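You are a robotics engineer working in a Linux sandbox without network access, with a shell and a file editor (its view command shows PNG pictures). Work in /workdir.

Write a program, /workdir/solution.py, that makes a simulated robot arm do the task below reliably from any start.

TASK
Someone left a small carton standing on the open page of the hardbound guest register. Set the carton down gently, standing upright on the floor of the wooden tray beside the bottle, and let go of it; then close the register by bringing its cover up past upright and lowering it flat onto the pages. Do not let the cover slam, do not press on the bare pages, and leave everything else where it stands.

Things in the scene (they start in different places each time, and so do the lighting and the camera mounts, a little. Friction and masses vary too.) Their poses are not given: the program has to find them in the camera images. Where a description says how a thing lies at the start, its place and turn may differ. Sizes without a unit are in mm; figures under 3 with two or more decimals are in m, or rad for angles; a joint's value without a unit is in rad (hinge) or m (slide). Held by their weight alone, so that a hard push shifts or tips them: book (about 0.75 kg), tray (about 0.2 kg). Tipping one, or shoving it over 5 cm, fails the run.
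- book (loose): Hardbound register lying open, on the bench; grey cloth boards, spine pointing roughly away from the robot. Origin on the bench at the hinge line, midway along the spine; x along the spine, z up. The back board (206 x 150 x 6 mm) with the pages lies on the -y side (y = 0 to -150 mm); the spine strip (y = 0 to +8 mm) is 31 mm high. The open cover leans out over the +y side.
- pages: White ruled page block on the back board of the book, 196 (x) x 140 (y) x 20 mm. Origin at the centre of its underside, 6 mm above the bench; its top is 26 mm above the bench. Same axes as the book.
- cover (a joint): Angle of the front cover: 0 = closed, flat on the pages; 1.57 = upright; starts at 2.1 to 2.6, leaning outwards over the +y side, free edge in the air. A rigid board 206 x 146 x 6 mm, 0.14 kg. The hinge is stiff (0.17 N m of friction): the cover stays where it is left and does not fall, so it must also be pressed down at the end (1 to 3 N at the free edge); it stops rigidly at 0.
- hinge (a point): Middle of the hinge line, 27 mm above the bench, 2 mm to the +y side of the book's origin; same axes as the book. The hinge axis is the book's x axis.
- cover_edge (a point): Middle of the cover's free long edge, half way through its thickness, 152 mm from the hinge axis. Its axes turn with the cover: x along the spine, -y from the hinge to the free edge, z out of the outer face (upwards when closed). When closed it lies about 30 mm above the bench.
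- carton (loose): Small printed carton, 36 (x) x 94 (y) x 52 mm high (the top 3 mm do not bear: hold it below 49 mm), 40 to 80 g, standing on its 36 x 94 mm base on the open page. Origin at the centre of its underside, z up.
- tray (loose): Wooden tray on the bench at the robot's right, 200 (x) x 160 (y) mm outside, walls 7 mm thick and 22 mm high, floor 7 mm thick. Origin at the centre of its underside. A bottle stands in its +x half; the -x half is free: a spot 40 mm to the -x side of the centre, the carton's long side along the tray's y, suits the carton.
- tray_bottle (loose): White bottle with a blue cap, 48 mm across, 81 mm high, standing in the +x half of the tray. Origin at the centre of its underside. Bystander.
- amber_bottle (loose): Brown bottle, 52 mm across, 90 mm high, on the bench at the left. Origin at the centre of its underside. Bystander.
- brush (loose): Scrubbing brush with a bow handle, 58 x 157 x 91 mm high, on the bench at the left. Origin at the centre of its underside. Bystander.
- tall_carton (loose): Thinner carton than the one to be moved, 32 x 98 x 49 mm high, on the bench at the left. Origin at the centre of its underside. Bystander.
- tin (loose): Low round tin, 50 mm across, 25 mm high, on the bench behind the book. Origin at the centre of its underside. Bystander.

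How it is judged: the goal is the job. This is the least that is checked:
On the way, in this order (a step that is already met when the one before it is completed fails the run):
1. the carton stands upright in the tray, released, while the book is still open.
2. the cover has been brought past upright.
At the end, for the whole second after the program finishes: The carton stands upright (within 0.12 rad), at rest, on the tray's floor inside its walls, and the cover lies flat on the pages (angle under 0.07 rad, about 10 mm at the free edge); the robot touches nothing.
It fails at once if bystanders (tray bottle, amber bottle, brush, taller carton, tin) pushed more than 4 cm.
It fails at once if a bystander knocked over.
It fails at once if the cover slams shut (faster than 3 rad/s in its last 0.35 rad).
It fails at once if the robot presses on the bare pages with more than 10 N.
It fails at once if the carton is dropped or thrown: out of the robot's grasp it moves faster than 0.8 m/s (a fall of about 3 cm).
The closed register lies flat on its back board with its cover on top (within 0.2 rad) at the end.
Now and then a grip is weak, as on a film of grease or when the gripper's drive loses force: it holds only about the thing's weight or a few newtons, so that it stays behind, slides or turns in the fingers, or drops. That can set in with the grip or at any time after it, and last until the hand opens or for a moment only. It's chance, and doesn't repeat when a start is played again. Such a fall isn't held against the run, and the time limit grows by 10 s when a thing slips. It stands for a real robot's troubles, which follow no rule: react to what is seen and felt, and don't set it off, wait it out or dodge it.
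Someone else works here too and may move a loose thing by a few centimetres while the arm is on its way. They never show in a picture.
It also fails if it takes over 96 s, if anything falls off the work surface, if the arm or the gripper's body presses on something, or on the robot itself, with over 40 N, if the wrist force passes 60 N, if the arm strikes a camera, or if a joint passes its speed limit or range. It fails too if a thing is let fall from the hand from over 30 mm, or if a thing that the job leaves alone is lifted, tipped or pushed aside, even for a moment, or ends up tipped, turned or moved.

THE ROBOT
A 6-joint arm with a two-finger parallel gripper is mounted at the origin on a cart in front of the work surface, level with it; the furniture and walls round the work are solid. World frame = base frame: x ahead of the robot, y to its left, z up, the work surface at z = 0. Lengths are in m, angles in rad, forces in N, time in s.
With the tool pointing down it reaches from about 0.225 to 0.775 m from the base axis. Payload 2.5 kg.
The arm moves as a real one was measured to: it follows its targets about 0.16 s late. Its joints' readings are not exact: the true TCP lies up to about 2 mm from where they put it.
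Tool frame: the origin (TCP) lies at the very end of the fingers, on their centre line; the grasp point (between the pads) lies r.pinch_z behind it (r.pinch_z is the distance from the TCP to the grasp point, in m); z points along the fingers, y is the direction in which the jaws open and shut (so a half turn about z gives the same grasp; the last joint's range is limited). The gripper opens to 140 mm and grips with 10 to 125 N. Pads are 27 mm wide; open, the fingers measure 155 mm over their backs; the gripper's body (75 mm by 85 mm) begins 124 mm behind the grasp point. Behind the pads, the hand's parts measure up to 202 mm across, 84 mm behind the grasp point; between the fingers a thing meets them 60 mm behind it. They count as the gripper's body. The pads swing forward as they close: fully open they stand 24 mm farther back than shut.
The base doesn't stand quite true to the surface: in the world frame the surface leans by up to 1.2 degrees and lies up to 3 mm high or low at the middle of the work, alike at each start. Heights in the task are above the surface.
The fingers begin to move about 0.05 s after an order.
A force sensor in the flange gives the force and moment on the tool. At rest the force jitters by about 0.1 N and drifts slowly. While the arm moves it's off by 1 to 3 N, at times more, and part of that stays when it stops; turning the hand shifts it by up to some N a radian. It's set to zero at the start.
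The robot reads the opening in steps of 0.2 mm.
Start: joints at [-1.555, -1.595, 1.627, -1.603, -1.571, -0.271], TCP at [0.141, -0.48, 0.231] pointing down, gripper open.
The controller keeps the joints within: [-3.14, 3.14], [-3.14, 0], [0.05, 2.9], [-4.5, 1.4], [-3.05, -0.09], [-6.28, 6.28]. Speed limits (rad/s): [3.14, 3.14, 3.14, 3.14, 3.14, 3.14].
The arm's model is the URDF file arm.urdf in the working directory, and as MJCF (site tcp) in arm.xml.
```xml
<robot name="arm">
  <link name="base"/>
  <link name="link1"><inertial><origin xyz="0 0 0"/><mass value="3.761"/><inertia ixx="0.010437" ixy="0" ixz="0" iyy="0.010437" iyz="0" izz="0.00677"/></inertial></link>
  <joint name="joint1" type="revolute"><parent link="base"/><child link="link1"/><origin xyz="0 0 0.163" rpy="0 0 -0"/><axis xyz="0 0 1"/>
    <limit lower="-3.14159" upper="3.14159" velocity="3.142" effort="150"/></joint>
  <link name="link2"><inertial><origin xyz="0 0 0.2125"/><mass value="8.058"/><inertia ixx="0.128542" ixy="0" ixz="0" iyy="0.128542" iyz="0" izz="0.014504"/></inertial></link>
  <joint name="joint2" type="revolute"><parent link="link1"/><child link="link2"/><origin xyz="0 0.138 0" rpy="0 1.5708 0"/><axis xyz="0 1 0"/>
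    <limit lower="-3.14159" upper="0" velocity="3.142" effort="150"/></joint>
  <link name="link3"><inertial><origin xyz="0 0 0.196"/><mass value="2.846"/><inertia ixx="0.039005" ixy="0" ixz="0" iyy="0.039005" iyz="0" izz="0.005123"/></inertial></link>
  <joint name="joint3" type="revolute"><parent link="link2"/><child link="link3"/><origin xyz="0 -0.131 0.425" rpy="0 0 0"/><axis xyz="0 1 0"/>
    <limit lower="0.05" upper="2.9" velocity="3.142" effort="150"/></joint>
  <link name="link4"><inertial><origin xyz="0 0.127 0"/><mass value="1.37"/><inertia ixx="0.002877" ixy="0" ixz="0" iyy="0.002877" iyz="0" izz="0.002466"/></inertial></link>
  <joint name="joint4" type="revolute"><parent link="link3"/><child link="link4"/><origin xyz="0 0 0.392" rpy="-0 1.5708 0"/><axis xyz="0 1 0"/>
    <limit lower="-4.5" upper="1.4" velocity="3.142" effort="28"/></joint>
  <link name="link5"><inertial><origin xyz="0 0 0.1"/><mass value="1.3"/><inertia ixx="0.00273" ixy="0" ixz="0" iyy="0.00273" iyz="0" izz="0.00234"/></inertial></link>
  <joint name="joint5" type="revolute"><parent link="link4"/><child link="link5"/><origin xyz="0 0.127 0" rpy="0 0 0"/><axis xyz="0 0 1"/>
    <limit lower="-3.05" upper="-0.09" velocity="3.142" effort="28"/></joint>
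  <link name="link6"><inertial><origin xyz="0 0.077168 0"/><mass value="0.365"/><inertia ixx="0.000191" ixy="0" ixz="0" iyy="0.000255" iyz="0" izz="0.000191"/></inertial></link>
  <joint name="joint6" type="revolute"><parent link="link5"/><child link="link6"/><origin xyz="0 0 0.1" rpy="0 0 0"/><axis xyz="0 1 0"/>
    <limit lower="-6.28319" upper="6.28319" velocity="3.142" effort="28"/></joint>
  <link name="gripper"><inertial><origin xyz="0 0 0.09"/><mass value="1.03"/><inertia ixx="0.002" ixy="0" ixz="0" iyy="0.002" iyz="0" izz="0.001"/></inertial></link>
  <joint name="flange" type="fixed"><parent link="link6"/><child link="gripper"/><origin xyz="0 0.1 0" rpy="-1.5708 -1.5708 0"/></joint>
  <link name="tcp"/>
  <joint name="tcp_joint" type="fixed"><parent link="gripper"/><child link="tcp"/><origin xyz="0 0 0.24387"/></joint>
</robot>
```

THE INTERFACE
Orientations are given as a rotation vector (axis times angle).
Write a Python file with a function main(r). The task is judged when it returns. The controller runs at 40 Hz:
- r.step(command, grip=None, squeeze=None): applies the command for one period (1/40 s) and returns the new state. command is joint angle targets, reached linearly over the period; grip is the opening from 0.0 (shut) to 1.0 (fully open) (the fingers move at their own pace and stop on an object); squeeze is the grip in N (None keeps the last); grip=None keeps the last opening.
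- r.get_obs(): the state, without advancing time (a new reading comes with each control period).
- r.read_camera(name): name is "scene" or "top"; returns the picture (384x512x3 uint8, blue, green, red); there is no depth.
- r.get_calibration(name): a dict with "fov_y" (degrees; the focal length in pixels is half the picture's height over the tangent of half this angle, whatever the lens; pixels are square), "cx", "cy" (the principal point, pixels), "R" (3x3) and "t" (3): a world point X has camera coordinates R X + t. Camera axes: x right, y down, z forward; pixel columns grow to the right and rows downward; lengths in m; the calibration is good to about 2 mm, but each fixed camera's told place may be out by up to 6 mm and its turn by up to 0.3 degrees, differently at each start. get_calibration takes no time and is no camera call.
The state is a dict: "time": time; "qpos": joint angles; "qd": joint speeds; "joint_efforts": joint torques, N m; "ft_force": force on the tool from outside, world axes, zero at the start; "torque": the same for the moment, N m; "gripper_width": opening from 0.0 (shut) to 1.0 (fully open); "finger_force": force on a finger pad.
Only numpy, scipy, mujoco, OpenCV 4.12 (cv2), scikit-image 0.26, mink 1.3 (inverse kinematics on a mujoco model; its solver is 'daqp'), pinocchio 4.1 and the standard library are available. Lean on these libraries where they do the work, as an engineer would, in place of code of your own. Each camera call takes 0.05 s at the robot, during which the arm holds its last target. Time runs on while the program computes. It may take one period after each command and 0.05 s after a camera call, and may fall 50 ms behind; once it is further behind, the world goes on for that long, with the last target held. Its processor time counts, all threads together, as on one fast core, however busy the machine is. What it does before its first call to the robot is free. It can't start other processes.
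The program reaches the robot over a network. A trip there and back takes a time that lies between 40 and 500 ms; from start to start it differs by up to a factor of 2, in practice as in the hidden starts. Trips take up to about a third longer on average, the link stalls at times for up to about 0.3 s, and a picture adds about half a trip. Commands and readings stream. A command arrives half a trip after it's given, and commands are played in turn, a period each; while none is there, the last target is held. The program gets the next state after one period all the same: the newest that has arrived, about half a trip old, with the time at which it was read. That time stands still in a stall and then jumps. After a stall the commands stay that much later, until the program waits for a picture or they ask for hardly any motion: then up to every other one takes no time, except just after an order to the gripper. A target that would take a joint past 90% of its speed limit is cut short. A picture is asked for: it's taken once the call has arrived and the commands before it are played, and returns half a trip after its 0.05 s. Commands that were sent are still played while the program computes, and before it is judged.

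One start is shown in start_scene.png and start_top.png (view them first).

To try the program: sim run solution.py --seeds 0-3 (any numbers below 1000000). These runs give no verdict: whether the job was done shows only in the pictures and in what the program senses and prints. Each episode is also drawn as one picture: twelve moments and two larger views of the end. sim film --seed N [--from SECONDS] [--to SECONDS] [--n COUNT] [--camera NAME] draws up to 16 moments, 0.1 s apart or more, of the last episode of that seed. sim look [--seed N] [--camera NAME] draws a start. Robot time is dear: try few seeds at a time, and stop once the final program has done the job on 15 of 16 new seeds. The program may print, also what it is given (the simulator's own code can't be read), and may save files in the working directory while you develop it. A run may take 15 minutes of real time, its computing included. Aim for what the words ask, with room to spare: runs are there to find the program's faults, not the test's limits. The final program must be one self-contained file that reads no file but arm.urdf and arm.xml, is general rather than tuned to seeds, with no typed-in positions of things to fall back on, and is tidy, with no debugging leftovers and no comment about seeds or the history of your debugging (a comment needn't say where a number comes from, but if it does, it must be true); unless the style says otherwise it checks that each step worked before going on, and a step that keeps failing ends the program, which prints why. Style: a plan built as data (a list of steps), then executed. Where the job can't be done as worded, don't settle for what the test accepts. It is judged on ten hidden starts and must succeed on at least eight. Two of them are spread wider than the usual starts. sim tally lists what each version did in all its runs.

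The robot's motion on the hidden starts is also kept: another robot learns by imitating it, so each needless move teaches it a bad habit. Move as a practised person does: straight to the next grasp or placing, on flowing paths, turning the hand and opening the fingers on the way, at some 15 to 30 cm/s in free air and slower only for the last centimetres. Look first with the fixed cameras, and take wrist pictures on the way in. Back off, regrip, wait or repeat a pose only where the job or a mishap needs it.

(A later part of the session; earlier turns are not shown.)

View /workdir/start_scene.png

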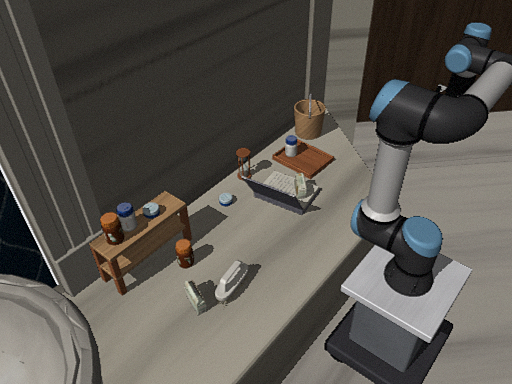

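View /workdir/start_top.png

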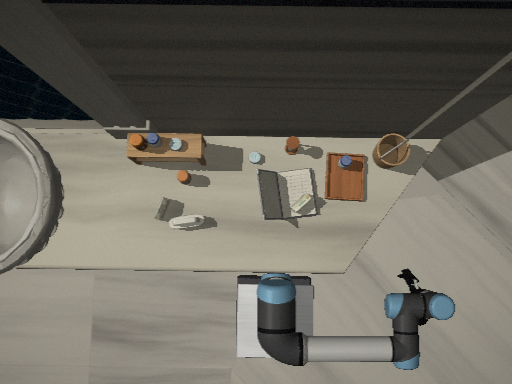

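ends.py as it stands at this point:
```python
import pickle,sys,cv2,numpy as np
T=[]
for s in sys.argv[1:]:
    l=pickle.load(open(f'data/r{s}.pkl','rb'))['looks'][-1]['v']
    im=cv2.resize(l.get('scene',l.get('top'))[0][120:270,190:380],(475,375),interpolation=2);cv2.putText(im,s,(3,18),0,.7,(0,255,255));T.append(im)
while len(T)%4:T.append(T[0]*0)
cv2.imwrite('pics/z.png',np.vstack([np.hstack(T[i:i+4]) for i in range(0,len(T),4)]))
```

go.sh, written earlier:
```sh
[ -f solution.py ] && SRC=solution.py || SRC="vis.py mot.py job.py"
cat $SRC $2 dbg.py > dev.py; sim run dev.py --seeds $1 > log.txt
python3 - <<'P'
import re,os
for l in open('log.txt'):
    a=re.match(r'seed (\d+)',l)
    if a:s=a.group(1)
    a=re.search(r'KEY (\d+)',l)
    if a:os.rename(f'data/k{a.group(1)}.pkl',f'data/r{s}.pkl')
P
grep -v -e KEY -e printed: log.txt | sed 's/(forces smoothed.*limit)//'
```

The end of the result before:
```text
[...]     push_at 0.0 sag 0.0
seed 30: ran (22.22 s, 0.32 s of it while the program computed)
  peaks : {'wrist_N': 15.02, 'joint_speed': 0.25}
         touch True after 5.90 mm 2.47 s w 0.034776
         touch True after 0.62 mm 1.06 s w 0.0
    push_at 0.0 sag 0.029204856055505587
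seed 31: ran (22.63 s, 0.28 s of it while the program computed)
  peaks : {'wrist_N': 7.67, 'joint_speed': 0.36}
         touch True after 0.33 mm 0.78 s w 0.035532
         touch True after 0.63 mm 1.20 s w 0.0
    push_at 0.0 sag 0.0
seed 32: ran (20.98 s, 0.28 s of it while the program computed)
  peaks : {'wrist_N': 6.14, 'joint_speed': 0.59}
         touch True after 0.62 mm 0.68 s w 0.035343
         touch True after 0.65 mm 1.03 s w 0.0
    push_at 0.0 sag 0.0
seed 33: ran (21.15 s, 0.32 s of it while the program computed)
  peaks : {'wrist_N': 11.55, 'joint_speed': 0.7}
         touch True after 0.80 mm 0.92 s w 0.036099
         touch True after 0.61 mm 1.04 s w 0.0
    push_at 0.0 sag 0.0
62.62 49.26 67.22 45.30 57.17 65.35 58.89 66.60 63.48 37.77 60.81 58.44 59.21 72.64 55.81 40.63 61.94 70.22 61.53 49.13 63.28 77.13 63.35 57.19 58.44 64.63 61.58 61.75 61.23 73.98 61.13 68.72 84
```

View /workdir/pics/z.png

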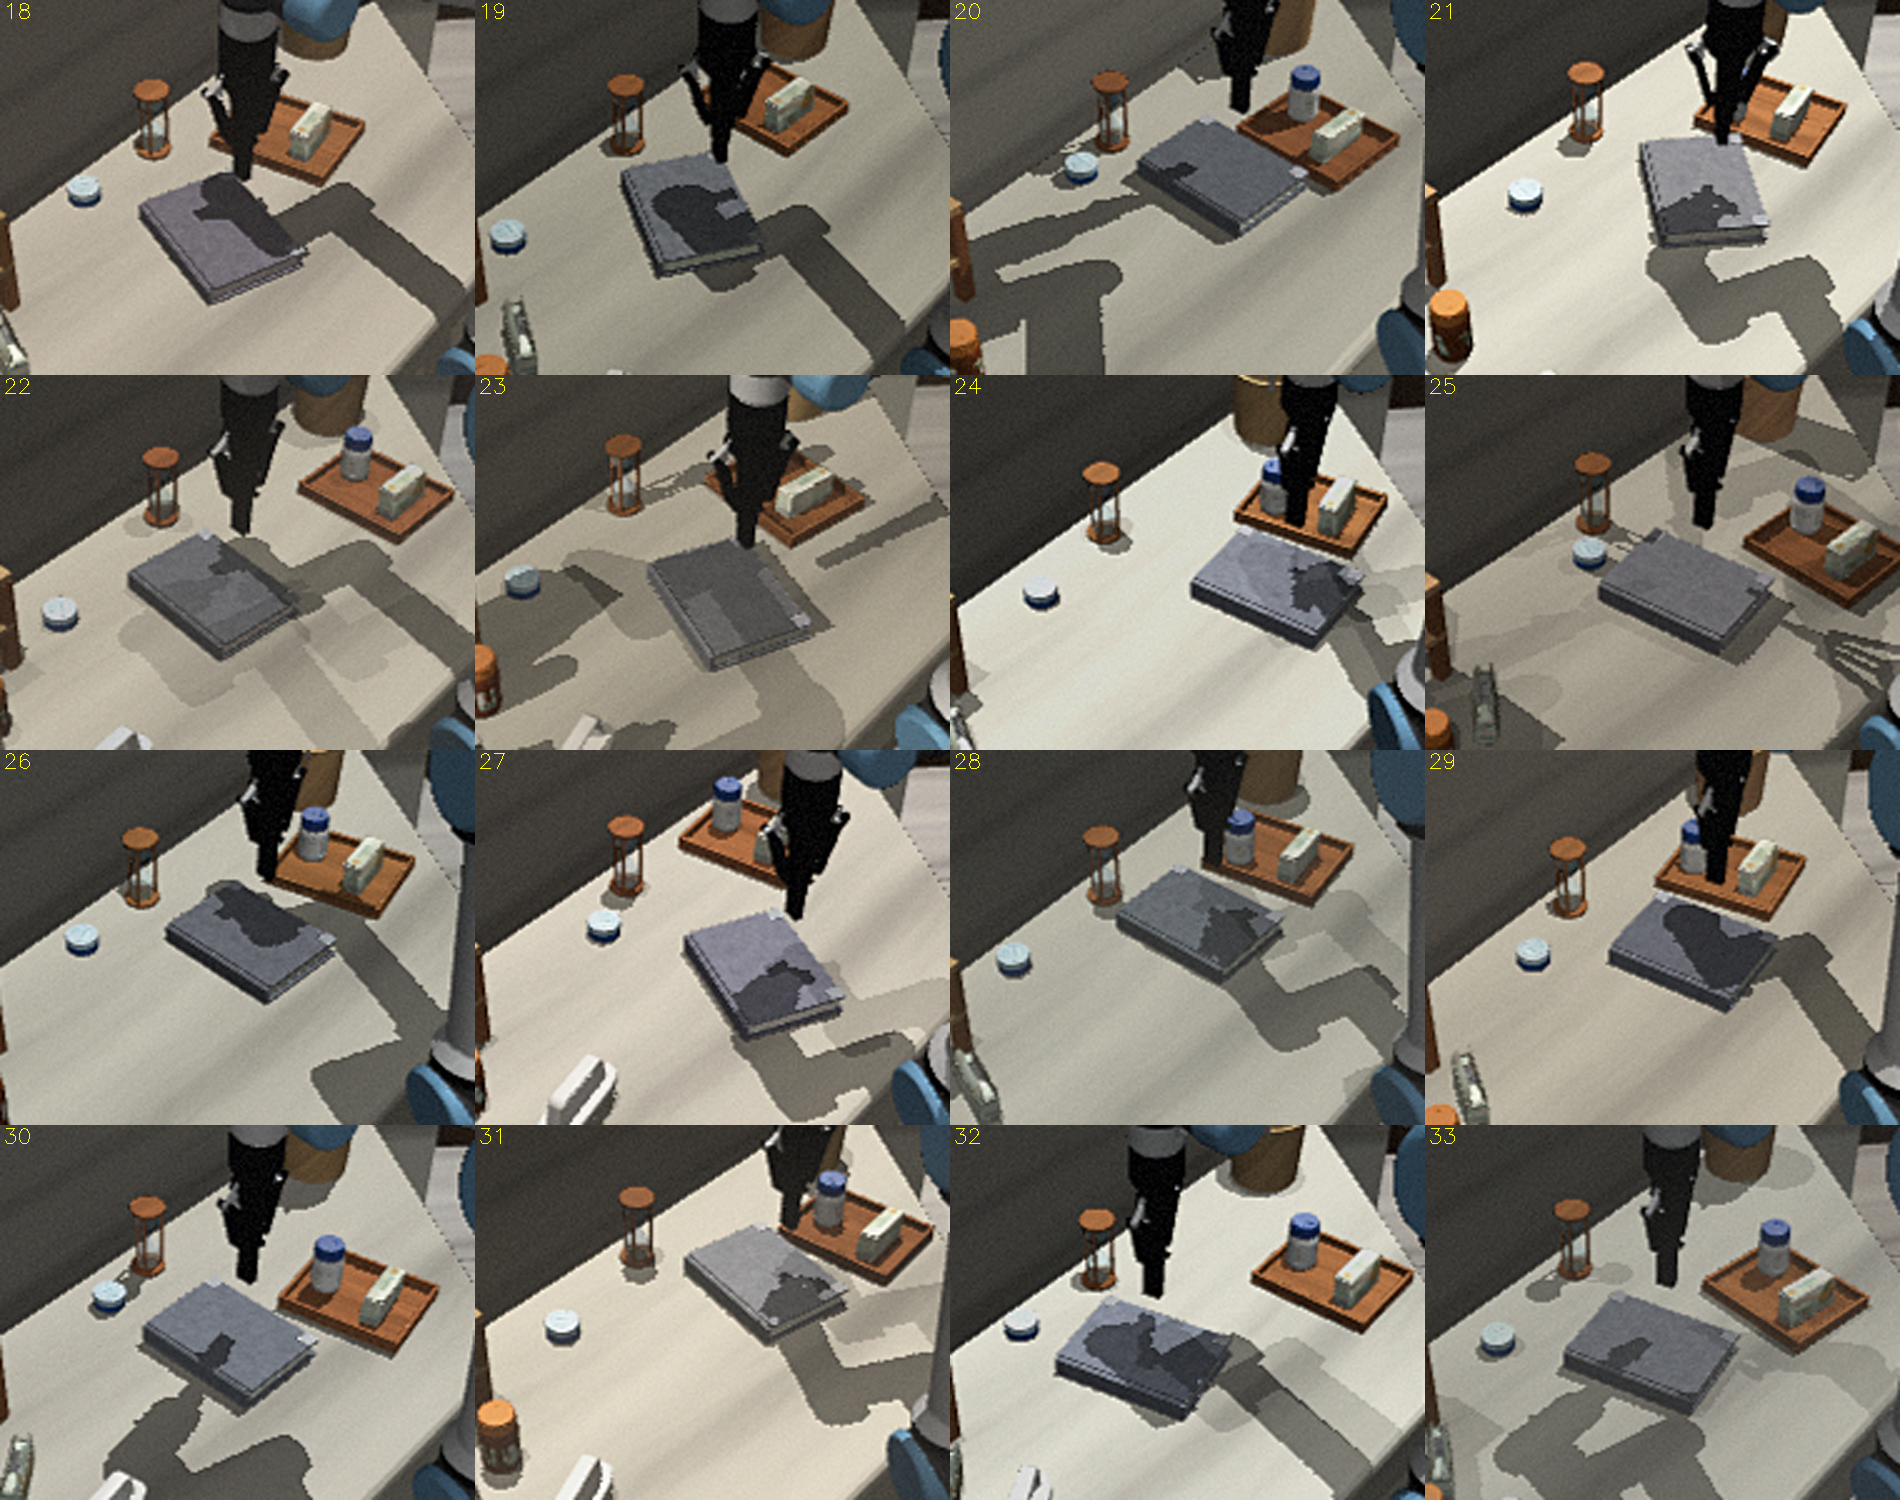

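```bash
cd /workdir; python3 - <<'E'
import re
for b in re.split(r'(?m)^(?=seed \d+:)',open('log.txt').read()):
    if b.count('look ')>5: print('\n'.join(l for l in b.split('\n') if re.search('seed.*ran|look|tray|book|finger',l)))
E
sim tally | tail -3
cat > ex2.py <<'E'
_o=Arm.command;_S=dict(n=None,done=False)
def _mode(r):return int(abs(r.get_calibration('top')['t'][0]*1e9))
_cc=Job.carry_carton
def _carry(j):
    if not _S['done']:_S.update(done=True,a=j.arm.pose.copy(),b=j.place_pose(),n=[0,.25,.45,.6,.75,.97][len(open('data/cnt').read())%6]);open('data/cnt','a').write('x');print('DROP at',_S['n'])
    _cc(j)
def _c2(a,p,o=None,s=None):
    if _S['n'] is not None and np.linalg.norm((p-_S['a'])[:2])>=_S['n']*np.linalg.norm((_S['b']-_S['a'])[:2]):
        _S['k']=14 if _S['n']==0 else 7;_S['n']=None;o=.039
    elif _S.get('k'):
        _S['k']-=1
        if not _S['k']:o=0.
    _o(a,p,o,s)
Arm.command=_c2;PLAN[4]=PLAN[4]._replace(action=_carry)
E
: > data/cnt; bash go.sh 34-45 ex2.py | grep -E '^seed.*(ran|stop)|peaks|failed|Stopp|DROP|Done|rror|find_carton'; python3 ends.py $(seq 34 45)
```

View /workdir/pics/z.png

```text
seed 19: ran (20.81 s, 0.36 s of it while the program computed)
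      look 0.7 ('top', 'scene')
         find_book [ 0.5965  0.0829 -0.5531  2.2325] 97.29
         find_tray [ 0.6282 -0.2741 -0.0329] 108.37
         fit_tray [ 0.6222 -0.2818 -0.0229] 109.85
      look 4.3 ('scene',)
         finger_offset [0.0007 0.0006] 0.85
      look 8.0 ('scene',)
         fit_tray [ 0.6255 -0.2817 -0.0254] 90.86
      look 8.3 ('top',)
         fit_tray [ 0.624  -0.279  -0.0329] 134.59
      look 13.2 ('top',)
         fit_tray [ 0.623  -0.2757 -0.0329] 108.72
         refit_book [ 0.5916  0.0813 -0.5531  2.2325] 45.30
    Done: the carton stands in the tray and the register is shut.
      look 19.3 ('top', 'scene')
seed 22: ran (21.84 s, 0.37 s of it while the program computed)
      look 0.7 ('top', 'scene')
         find_book [ 0.5568  0.1085 -0.125   2.1125] 79.16
         find_tray [ 0.5137 -0.3411 -0.0125] 130.29
         fit_tray [ 0.5027 -0.3314 -0.0125] 68.73
      look 4.3 ('scene',)
         finger_offset [-0.0043 -0.0003] 0.87
      look 8.7 ('scene',)
         fit_tray [ 0.5151 -0.3342  0.01  ] 52.77
      look 9.1 ('top',)
         fit_tray [ 0.5113 -0.3379 -0.01  ] 114.04
      look 14.2 ('top',)
         fit_tray [ 0.5091 -0.3377 -0.0125] 130.20
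         refit_book [ 0.5515  0.1123 -0.125   2.1125] 37.77
    Done: the carton stands in the tray and the register is shut.
      look 20.3 ('top', 'scene')
seed 24: ran (21.89 s, 0.51 s of it while the program computed)
      look 0.8 ('top', 'scene')
         find_book [ 0.4293 -0.0201  0.0938  2.4625] 85.80
         find_tray [ 0.5058 -0.3014  0.1825] 102.31
         fit_tray [ 0.5153 -0.3121  0.195 ] 106.84
      look 4.1 ('scene',)
         finger_offset [-0.0001  0.0017] 0.87
      look 7.9 ('scene',)
         fit_tray [ 0.5138 -0.3116  0.2   ] 87.15
      look 8.5 ('top',)
         fit_tray [ 0.511  -0.3093  0.2025] 133.93
      look 13.6 ('top',)
         fit_tray [ 0.508  -0.3058  0.1825] 101.50
         refit_book [ 0.4315 -0.0246  0.0938  2.4625] 72.64
    Done: the carton stands in the tray and the register is shut.
      look 20.3 ('top', 'scene')
seed 31: ran (22.63 s, 0.28 s of it while the program computed)
      look 1.0 ('top', 'scene')
         find_book [ 0.5682 -0.0523 -0.2094  2.59  ] 80.60
         find_tray [ 0.5222 -0.3376  0.0818] 115.85
         fit_tray [ 0.5224 -0.3454  0.1043] 66.41
      look 4.3 ('scene',)
         finger_offset [ 0.0093 -0.0057] 0.87
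      look 8.1 ('scene',)
         fit_tray [ 0.5165 -0.339   0.1118] 40.06
      look 8.7 ('top',)
         fit_tray [ 0.5105 -0.335   0.0843] 90.77
      look 14.0 ('top',)
         fit_tray [ 0.5088 -0.333   0.0818] 116.33
         refit_book [ 0.5554 -0.0483 -0.2125  2.59  ] 61.75
    Done: the carton stands in the tray and the register is shut.
      look 21.0 ('top', 'scene')
version 7, dev.py: 4 runs, on seeds 18-21; peak wrist force 43 N, highest fall 0 mm, largest shift of a thing to be left alone 1 mm
version 8, dev.py: 16 runs, on seeds 18-33; peak wrist force 17 N, highest fall 0 mm, largest shift of a thing to be left alone 0 mm
The program as it stands hasn't run.
seed 34: ran (12.89 s, 0.61 s of it while the program computed)
  peaks : {'wrist_N': 3.09, 'joint_speed': 0.4}
         find_carton [ 0.5856 -0.047   1.5966] 38.54
         find_carton [ 0.5944 -0.0355  1.6816] 64.12
    DROP at 0.6
    'sight tray' failed: the carton slipped from the fingers
         find_carton [ 0.566  -0.3042  1.7666] 52.24
         find_carton [ 0.5357 -0.2371  0.1381] 66.56
    Stopping: the carton has fallen over, and this program cannot stand it up
seed 35: ran (21.85 s, 0.33 s of it while the program computed)
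  peaks : {'wrist_N': 13.04, 'joint_speed': 0.48}
         find_carton [ 0.4864 -0.1497  1.715 ] 36.76
         find_carton [ 0.4936 -0.1712  1.6938] 74.08
    DROP at 0
         find_carton [ 0.5852 -0.3068  6.4593] 61.75
    Done: the carton stands in the tray and the register is shut.
seed 36: ran (11.29 s, 0.62 s of it while the program computed)
  peaks : {'wrist_N': 5.21, 'joint_speed': 0.23}
         find_carton [ 0.4364 -0.0581  0.5236] 35.01
         find_carton [ 0.4337 -0.054   0.4598] 52.39
    DROP at 0.45
    'carry carton' failed: the carton slipped from the fingers
         find_carton [ 0.5285 -0.1863  1.7013] 47.34
         find_carton [ 0.4524 -0.1961  0.5555] 56.45
    Stopping: the carton has fallen over, and this program cannot stand it up
seed 37: ran (30.52 s, 0.68 s of it while the program computed)
  peaks : {'wrist_N': 15.89, 'joint_speed': 0.49}
         find_carton [ 0.563  -0.1304  2.2902] 46.13
         find_carton [ 0.5617 -0.138   2.3236] 58.95
    DROP at 0.25
    'carry carton' failed: the carton slipped from the fingers
         find_carton [ 0.5159 -0.1806  2.4541] 105.56
         find_carton [ 0.4416 -0.2755  1.5131] 76.82
         find_carton [ 0.457  -0.3357  3.0521] 62.06
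    Done: the carton stands in the tray and the register is shut.
seed 38: ran (53.86 s, 0.73 s of it while the program computed)
  peaks : {'wrist_N': 21.05, 'joint_speed': 0.48}
         find_carton [0.5363 0.0577 1.9002] 36.84
         find_carton [0.5323 0.0503 1.9138] 74.06
    DROP at 0.75
    'sight tray' failed: the carton slipped from the fingers
         find_carton [ 0.5519 -0.2126  3.3374] 63.34
         find_carton [ 0.5001 -0.2681  3.1993] 62.04
         find_carton [ 0.5363 -0.2786  3.2372] 61.60
    Done: the carton stands in the tray and the register is shut.
seed 39: ran (13.95 s, 0.61 s of it while the program computed)
  peaks : {'wrist_N': 3.76, 'joint_speed': 0.45}
         find_carton [0.4557 0.0868 1.7969] 33.22
         find_carton [0.4629 0.0792 1.7453] 72.17
    DROP at 0.97
    'sight tray' failed: the carton slipped from the fingers
         find_carton [ 0.6392 -0.2385  2.9352] 75.23
         find_carton [ 0.6482 -0.2381 -0.1487] 129.39
    Stopping: the carton has fallen over, and this program cannot stand it up
seed 40: ran (22.32 s, 0.33 s of it while the program computed)
  peaks : {'wrist_N': 10.11, 'joint_speed': 0.28}
         find_carton [0.4136 0.0001 4.1569] 42.56
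         find_carton [0.4271 0.0125 4.1569] 74.23
    DROP at 0
         find_carton [ 0.3871 -0.2198  3.2053] 57.77
    Done: the carton stands in the tray and the register is shut.
seed 41: ran (30.26 s, 0.74 s of it while the program computed)
  peaks : {'wrist_N': 16.98, 'joint_speed': 0.64}
         find_carton [ 0.5085 -0.0254  4.9674] 39.83
         find_carton [ 0.5134 -0.0352  4.9643] 69.26
    DROP at 0.25
    'carry carton' failed: the carton slipped from the fingers
         find_carton [ 0.5194 -0.0751  5.2451] 122.60
         find_carton [ 0.5261 -0.0871  2.0792] 99.42
         find_carton [ 0.5585 -0.235  -0.0486] 63.90
    Done: the carton stands in the tray and the register is shut.
seed 42: ran (17.73 s, 0.99 s of it while the program computed)
  peaks : {'wrist_N': 3.05, 'joint_speed': 0.61}
         find_carton [ 0.5355 -0.105   3.9399] 39.35
         find_carton [ 0.5364 -0.106   4.0143] 57.74
    DROP at 0.45
    'carry carton' failed: the carton slipped from the fingers
         find_carton [ 0.4269 -0.2105  4.9279] 77.16
         find_carton [ 0.4498 -0.3283  0.0425] 68.62
    'grasp carton' failed: the fingers did not close on the carton
         find_carton [ 0.4874 -0.2085  1.2324] 73.34
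         find_carton [ 0.4957 -0.2201  4.2996] 80.22
    Stopping: the carton has fallen over, and this program cannot stand it up
seed 43: ran (11.39 s, 0.61 s of it while the program computed)
  peaks : {'wrist_N': 3.67, 'joint_speed': 0.34}
         find_carton [ 0.4709 -0.1148  1.202 ] 43.83
         find_carton [ 0.4722 -0.1086  1.252 ] 66.47
    DROP at 0.6
    'carry carton' failed: the carton slipped from the fingers
         find_carton [ 0.4225 -0.199   4.7807] 55.03
         find_carton [ 0.3487 -0.2203  0.2853] 70.39
    Stopping: the carton has fallen over, and this program cannot stand it up
seed 44: ran (12.93 s, 0.58 s of it while the program computed)
  peaks : {'wrist_N': 3.68, 'joint_speed': 0.29}
         find_carton [0.482  0.0082 3.0111] 43.32
         find_carton [0.4841 0.0033 2.9883] 66.58
    DROP at 0.97
    'sight tray' failed: the carton slipped from the fingers
         find_carton [ 0.5642 -0.1901  3.4011] 68.57
         find_carton [ 0.5732 -0.1905  0.2064] 123.17
    Stopping: the carton has fallen over, and this program cannot stand it up
seed 45: ran (29.36 s, 0.7 s of it while the program computed)
  peaks : {'wrist_N': 11.3, 'joint_speed': 0.34}
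         find_carton [ 0.4883 -0.0943  4.4725] 43.44
         find_carton [ 0.4791 -0.0815  4.5318] 50.40
    DROP at 0.75
    'sight tray' failed: the carton slipped from the fingers
         find_carton [ 0.4253 -0.2757  3.5908] 75.87
         find_carton [ 0.4872 -0.2573  4.9871] 61.67
         find_carton [ 0.4341 -0.3095  3.216 ] 59.70
    Done: the carton stands in the tray and the register is shut.
```

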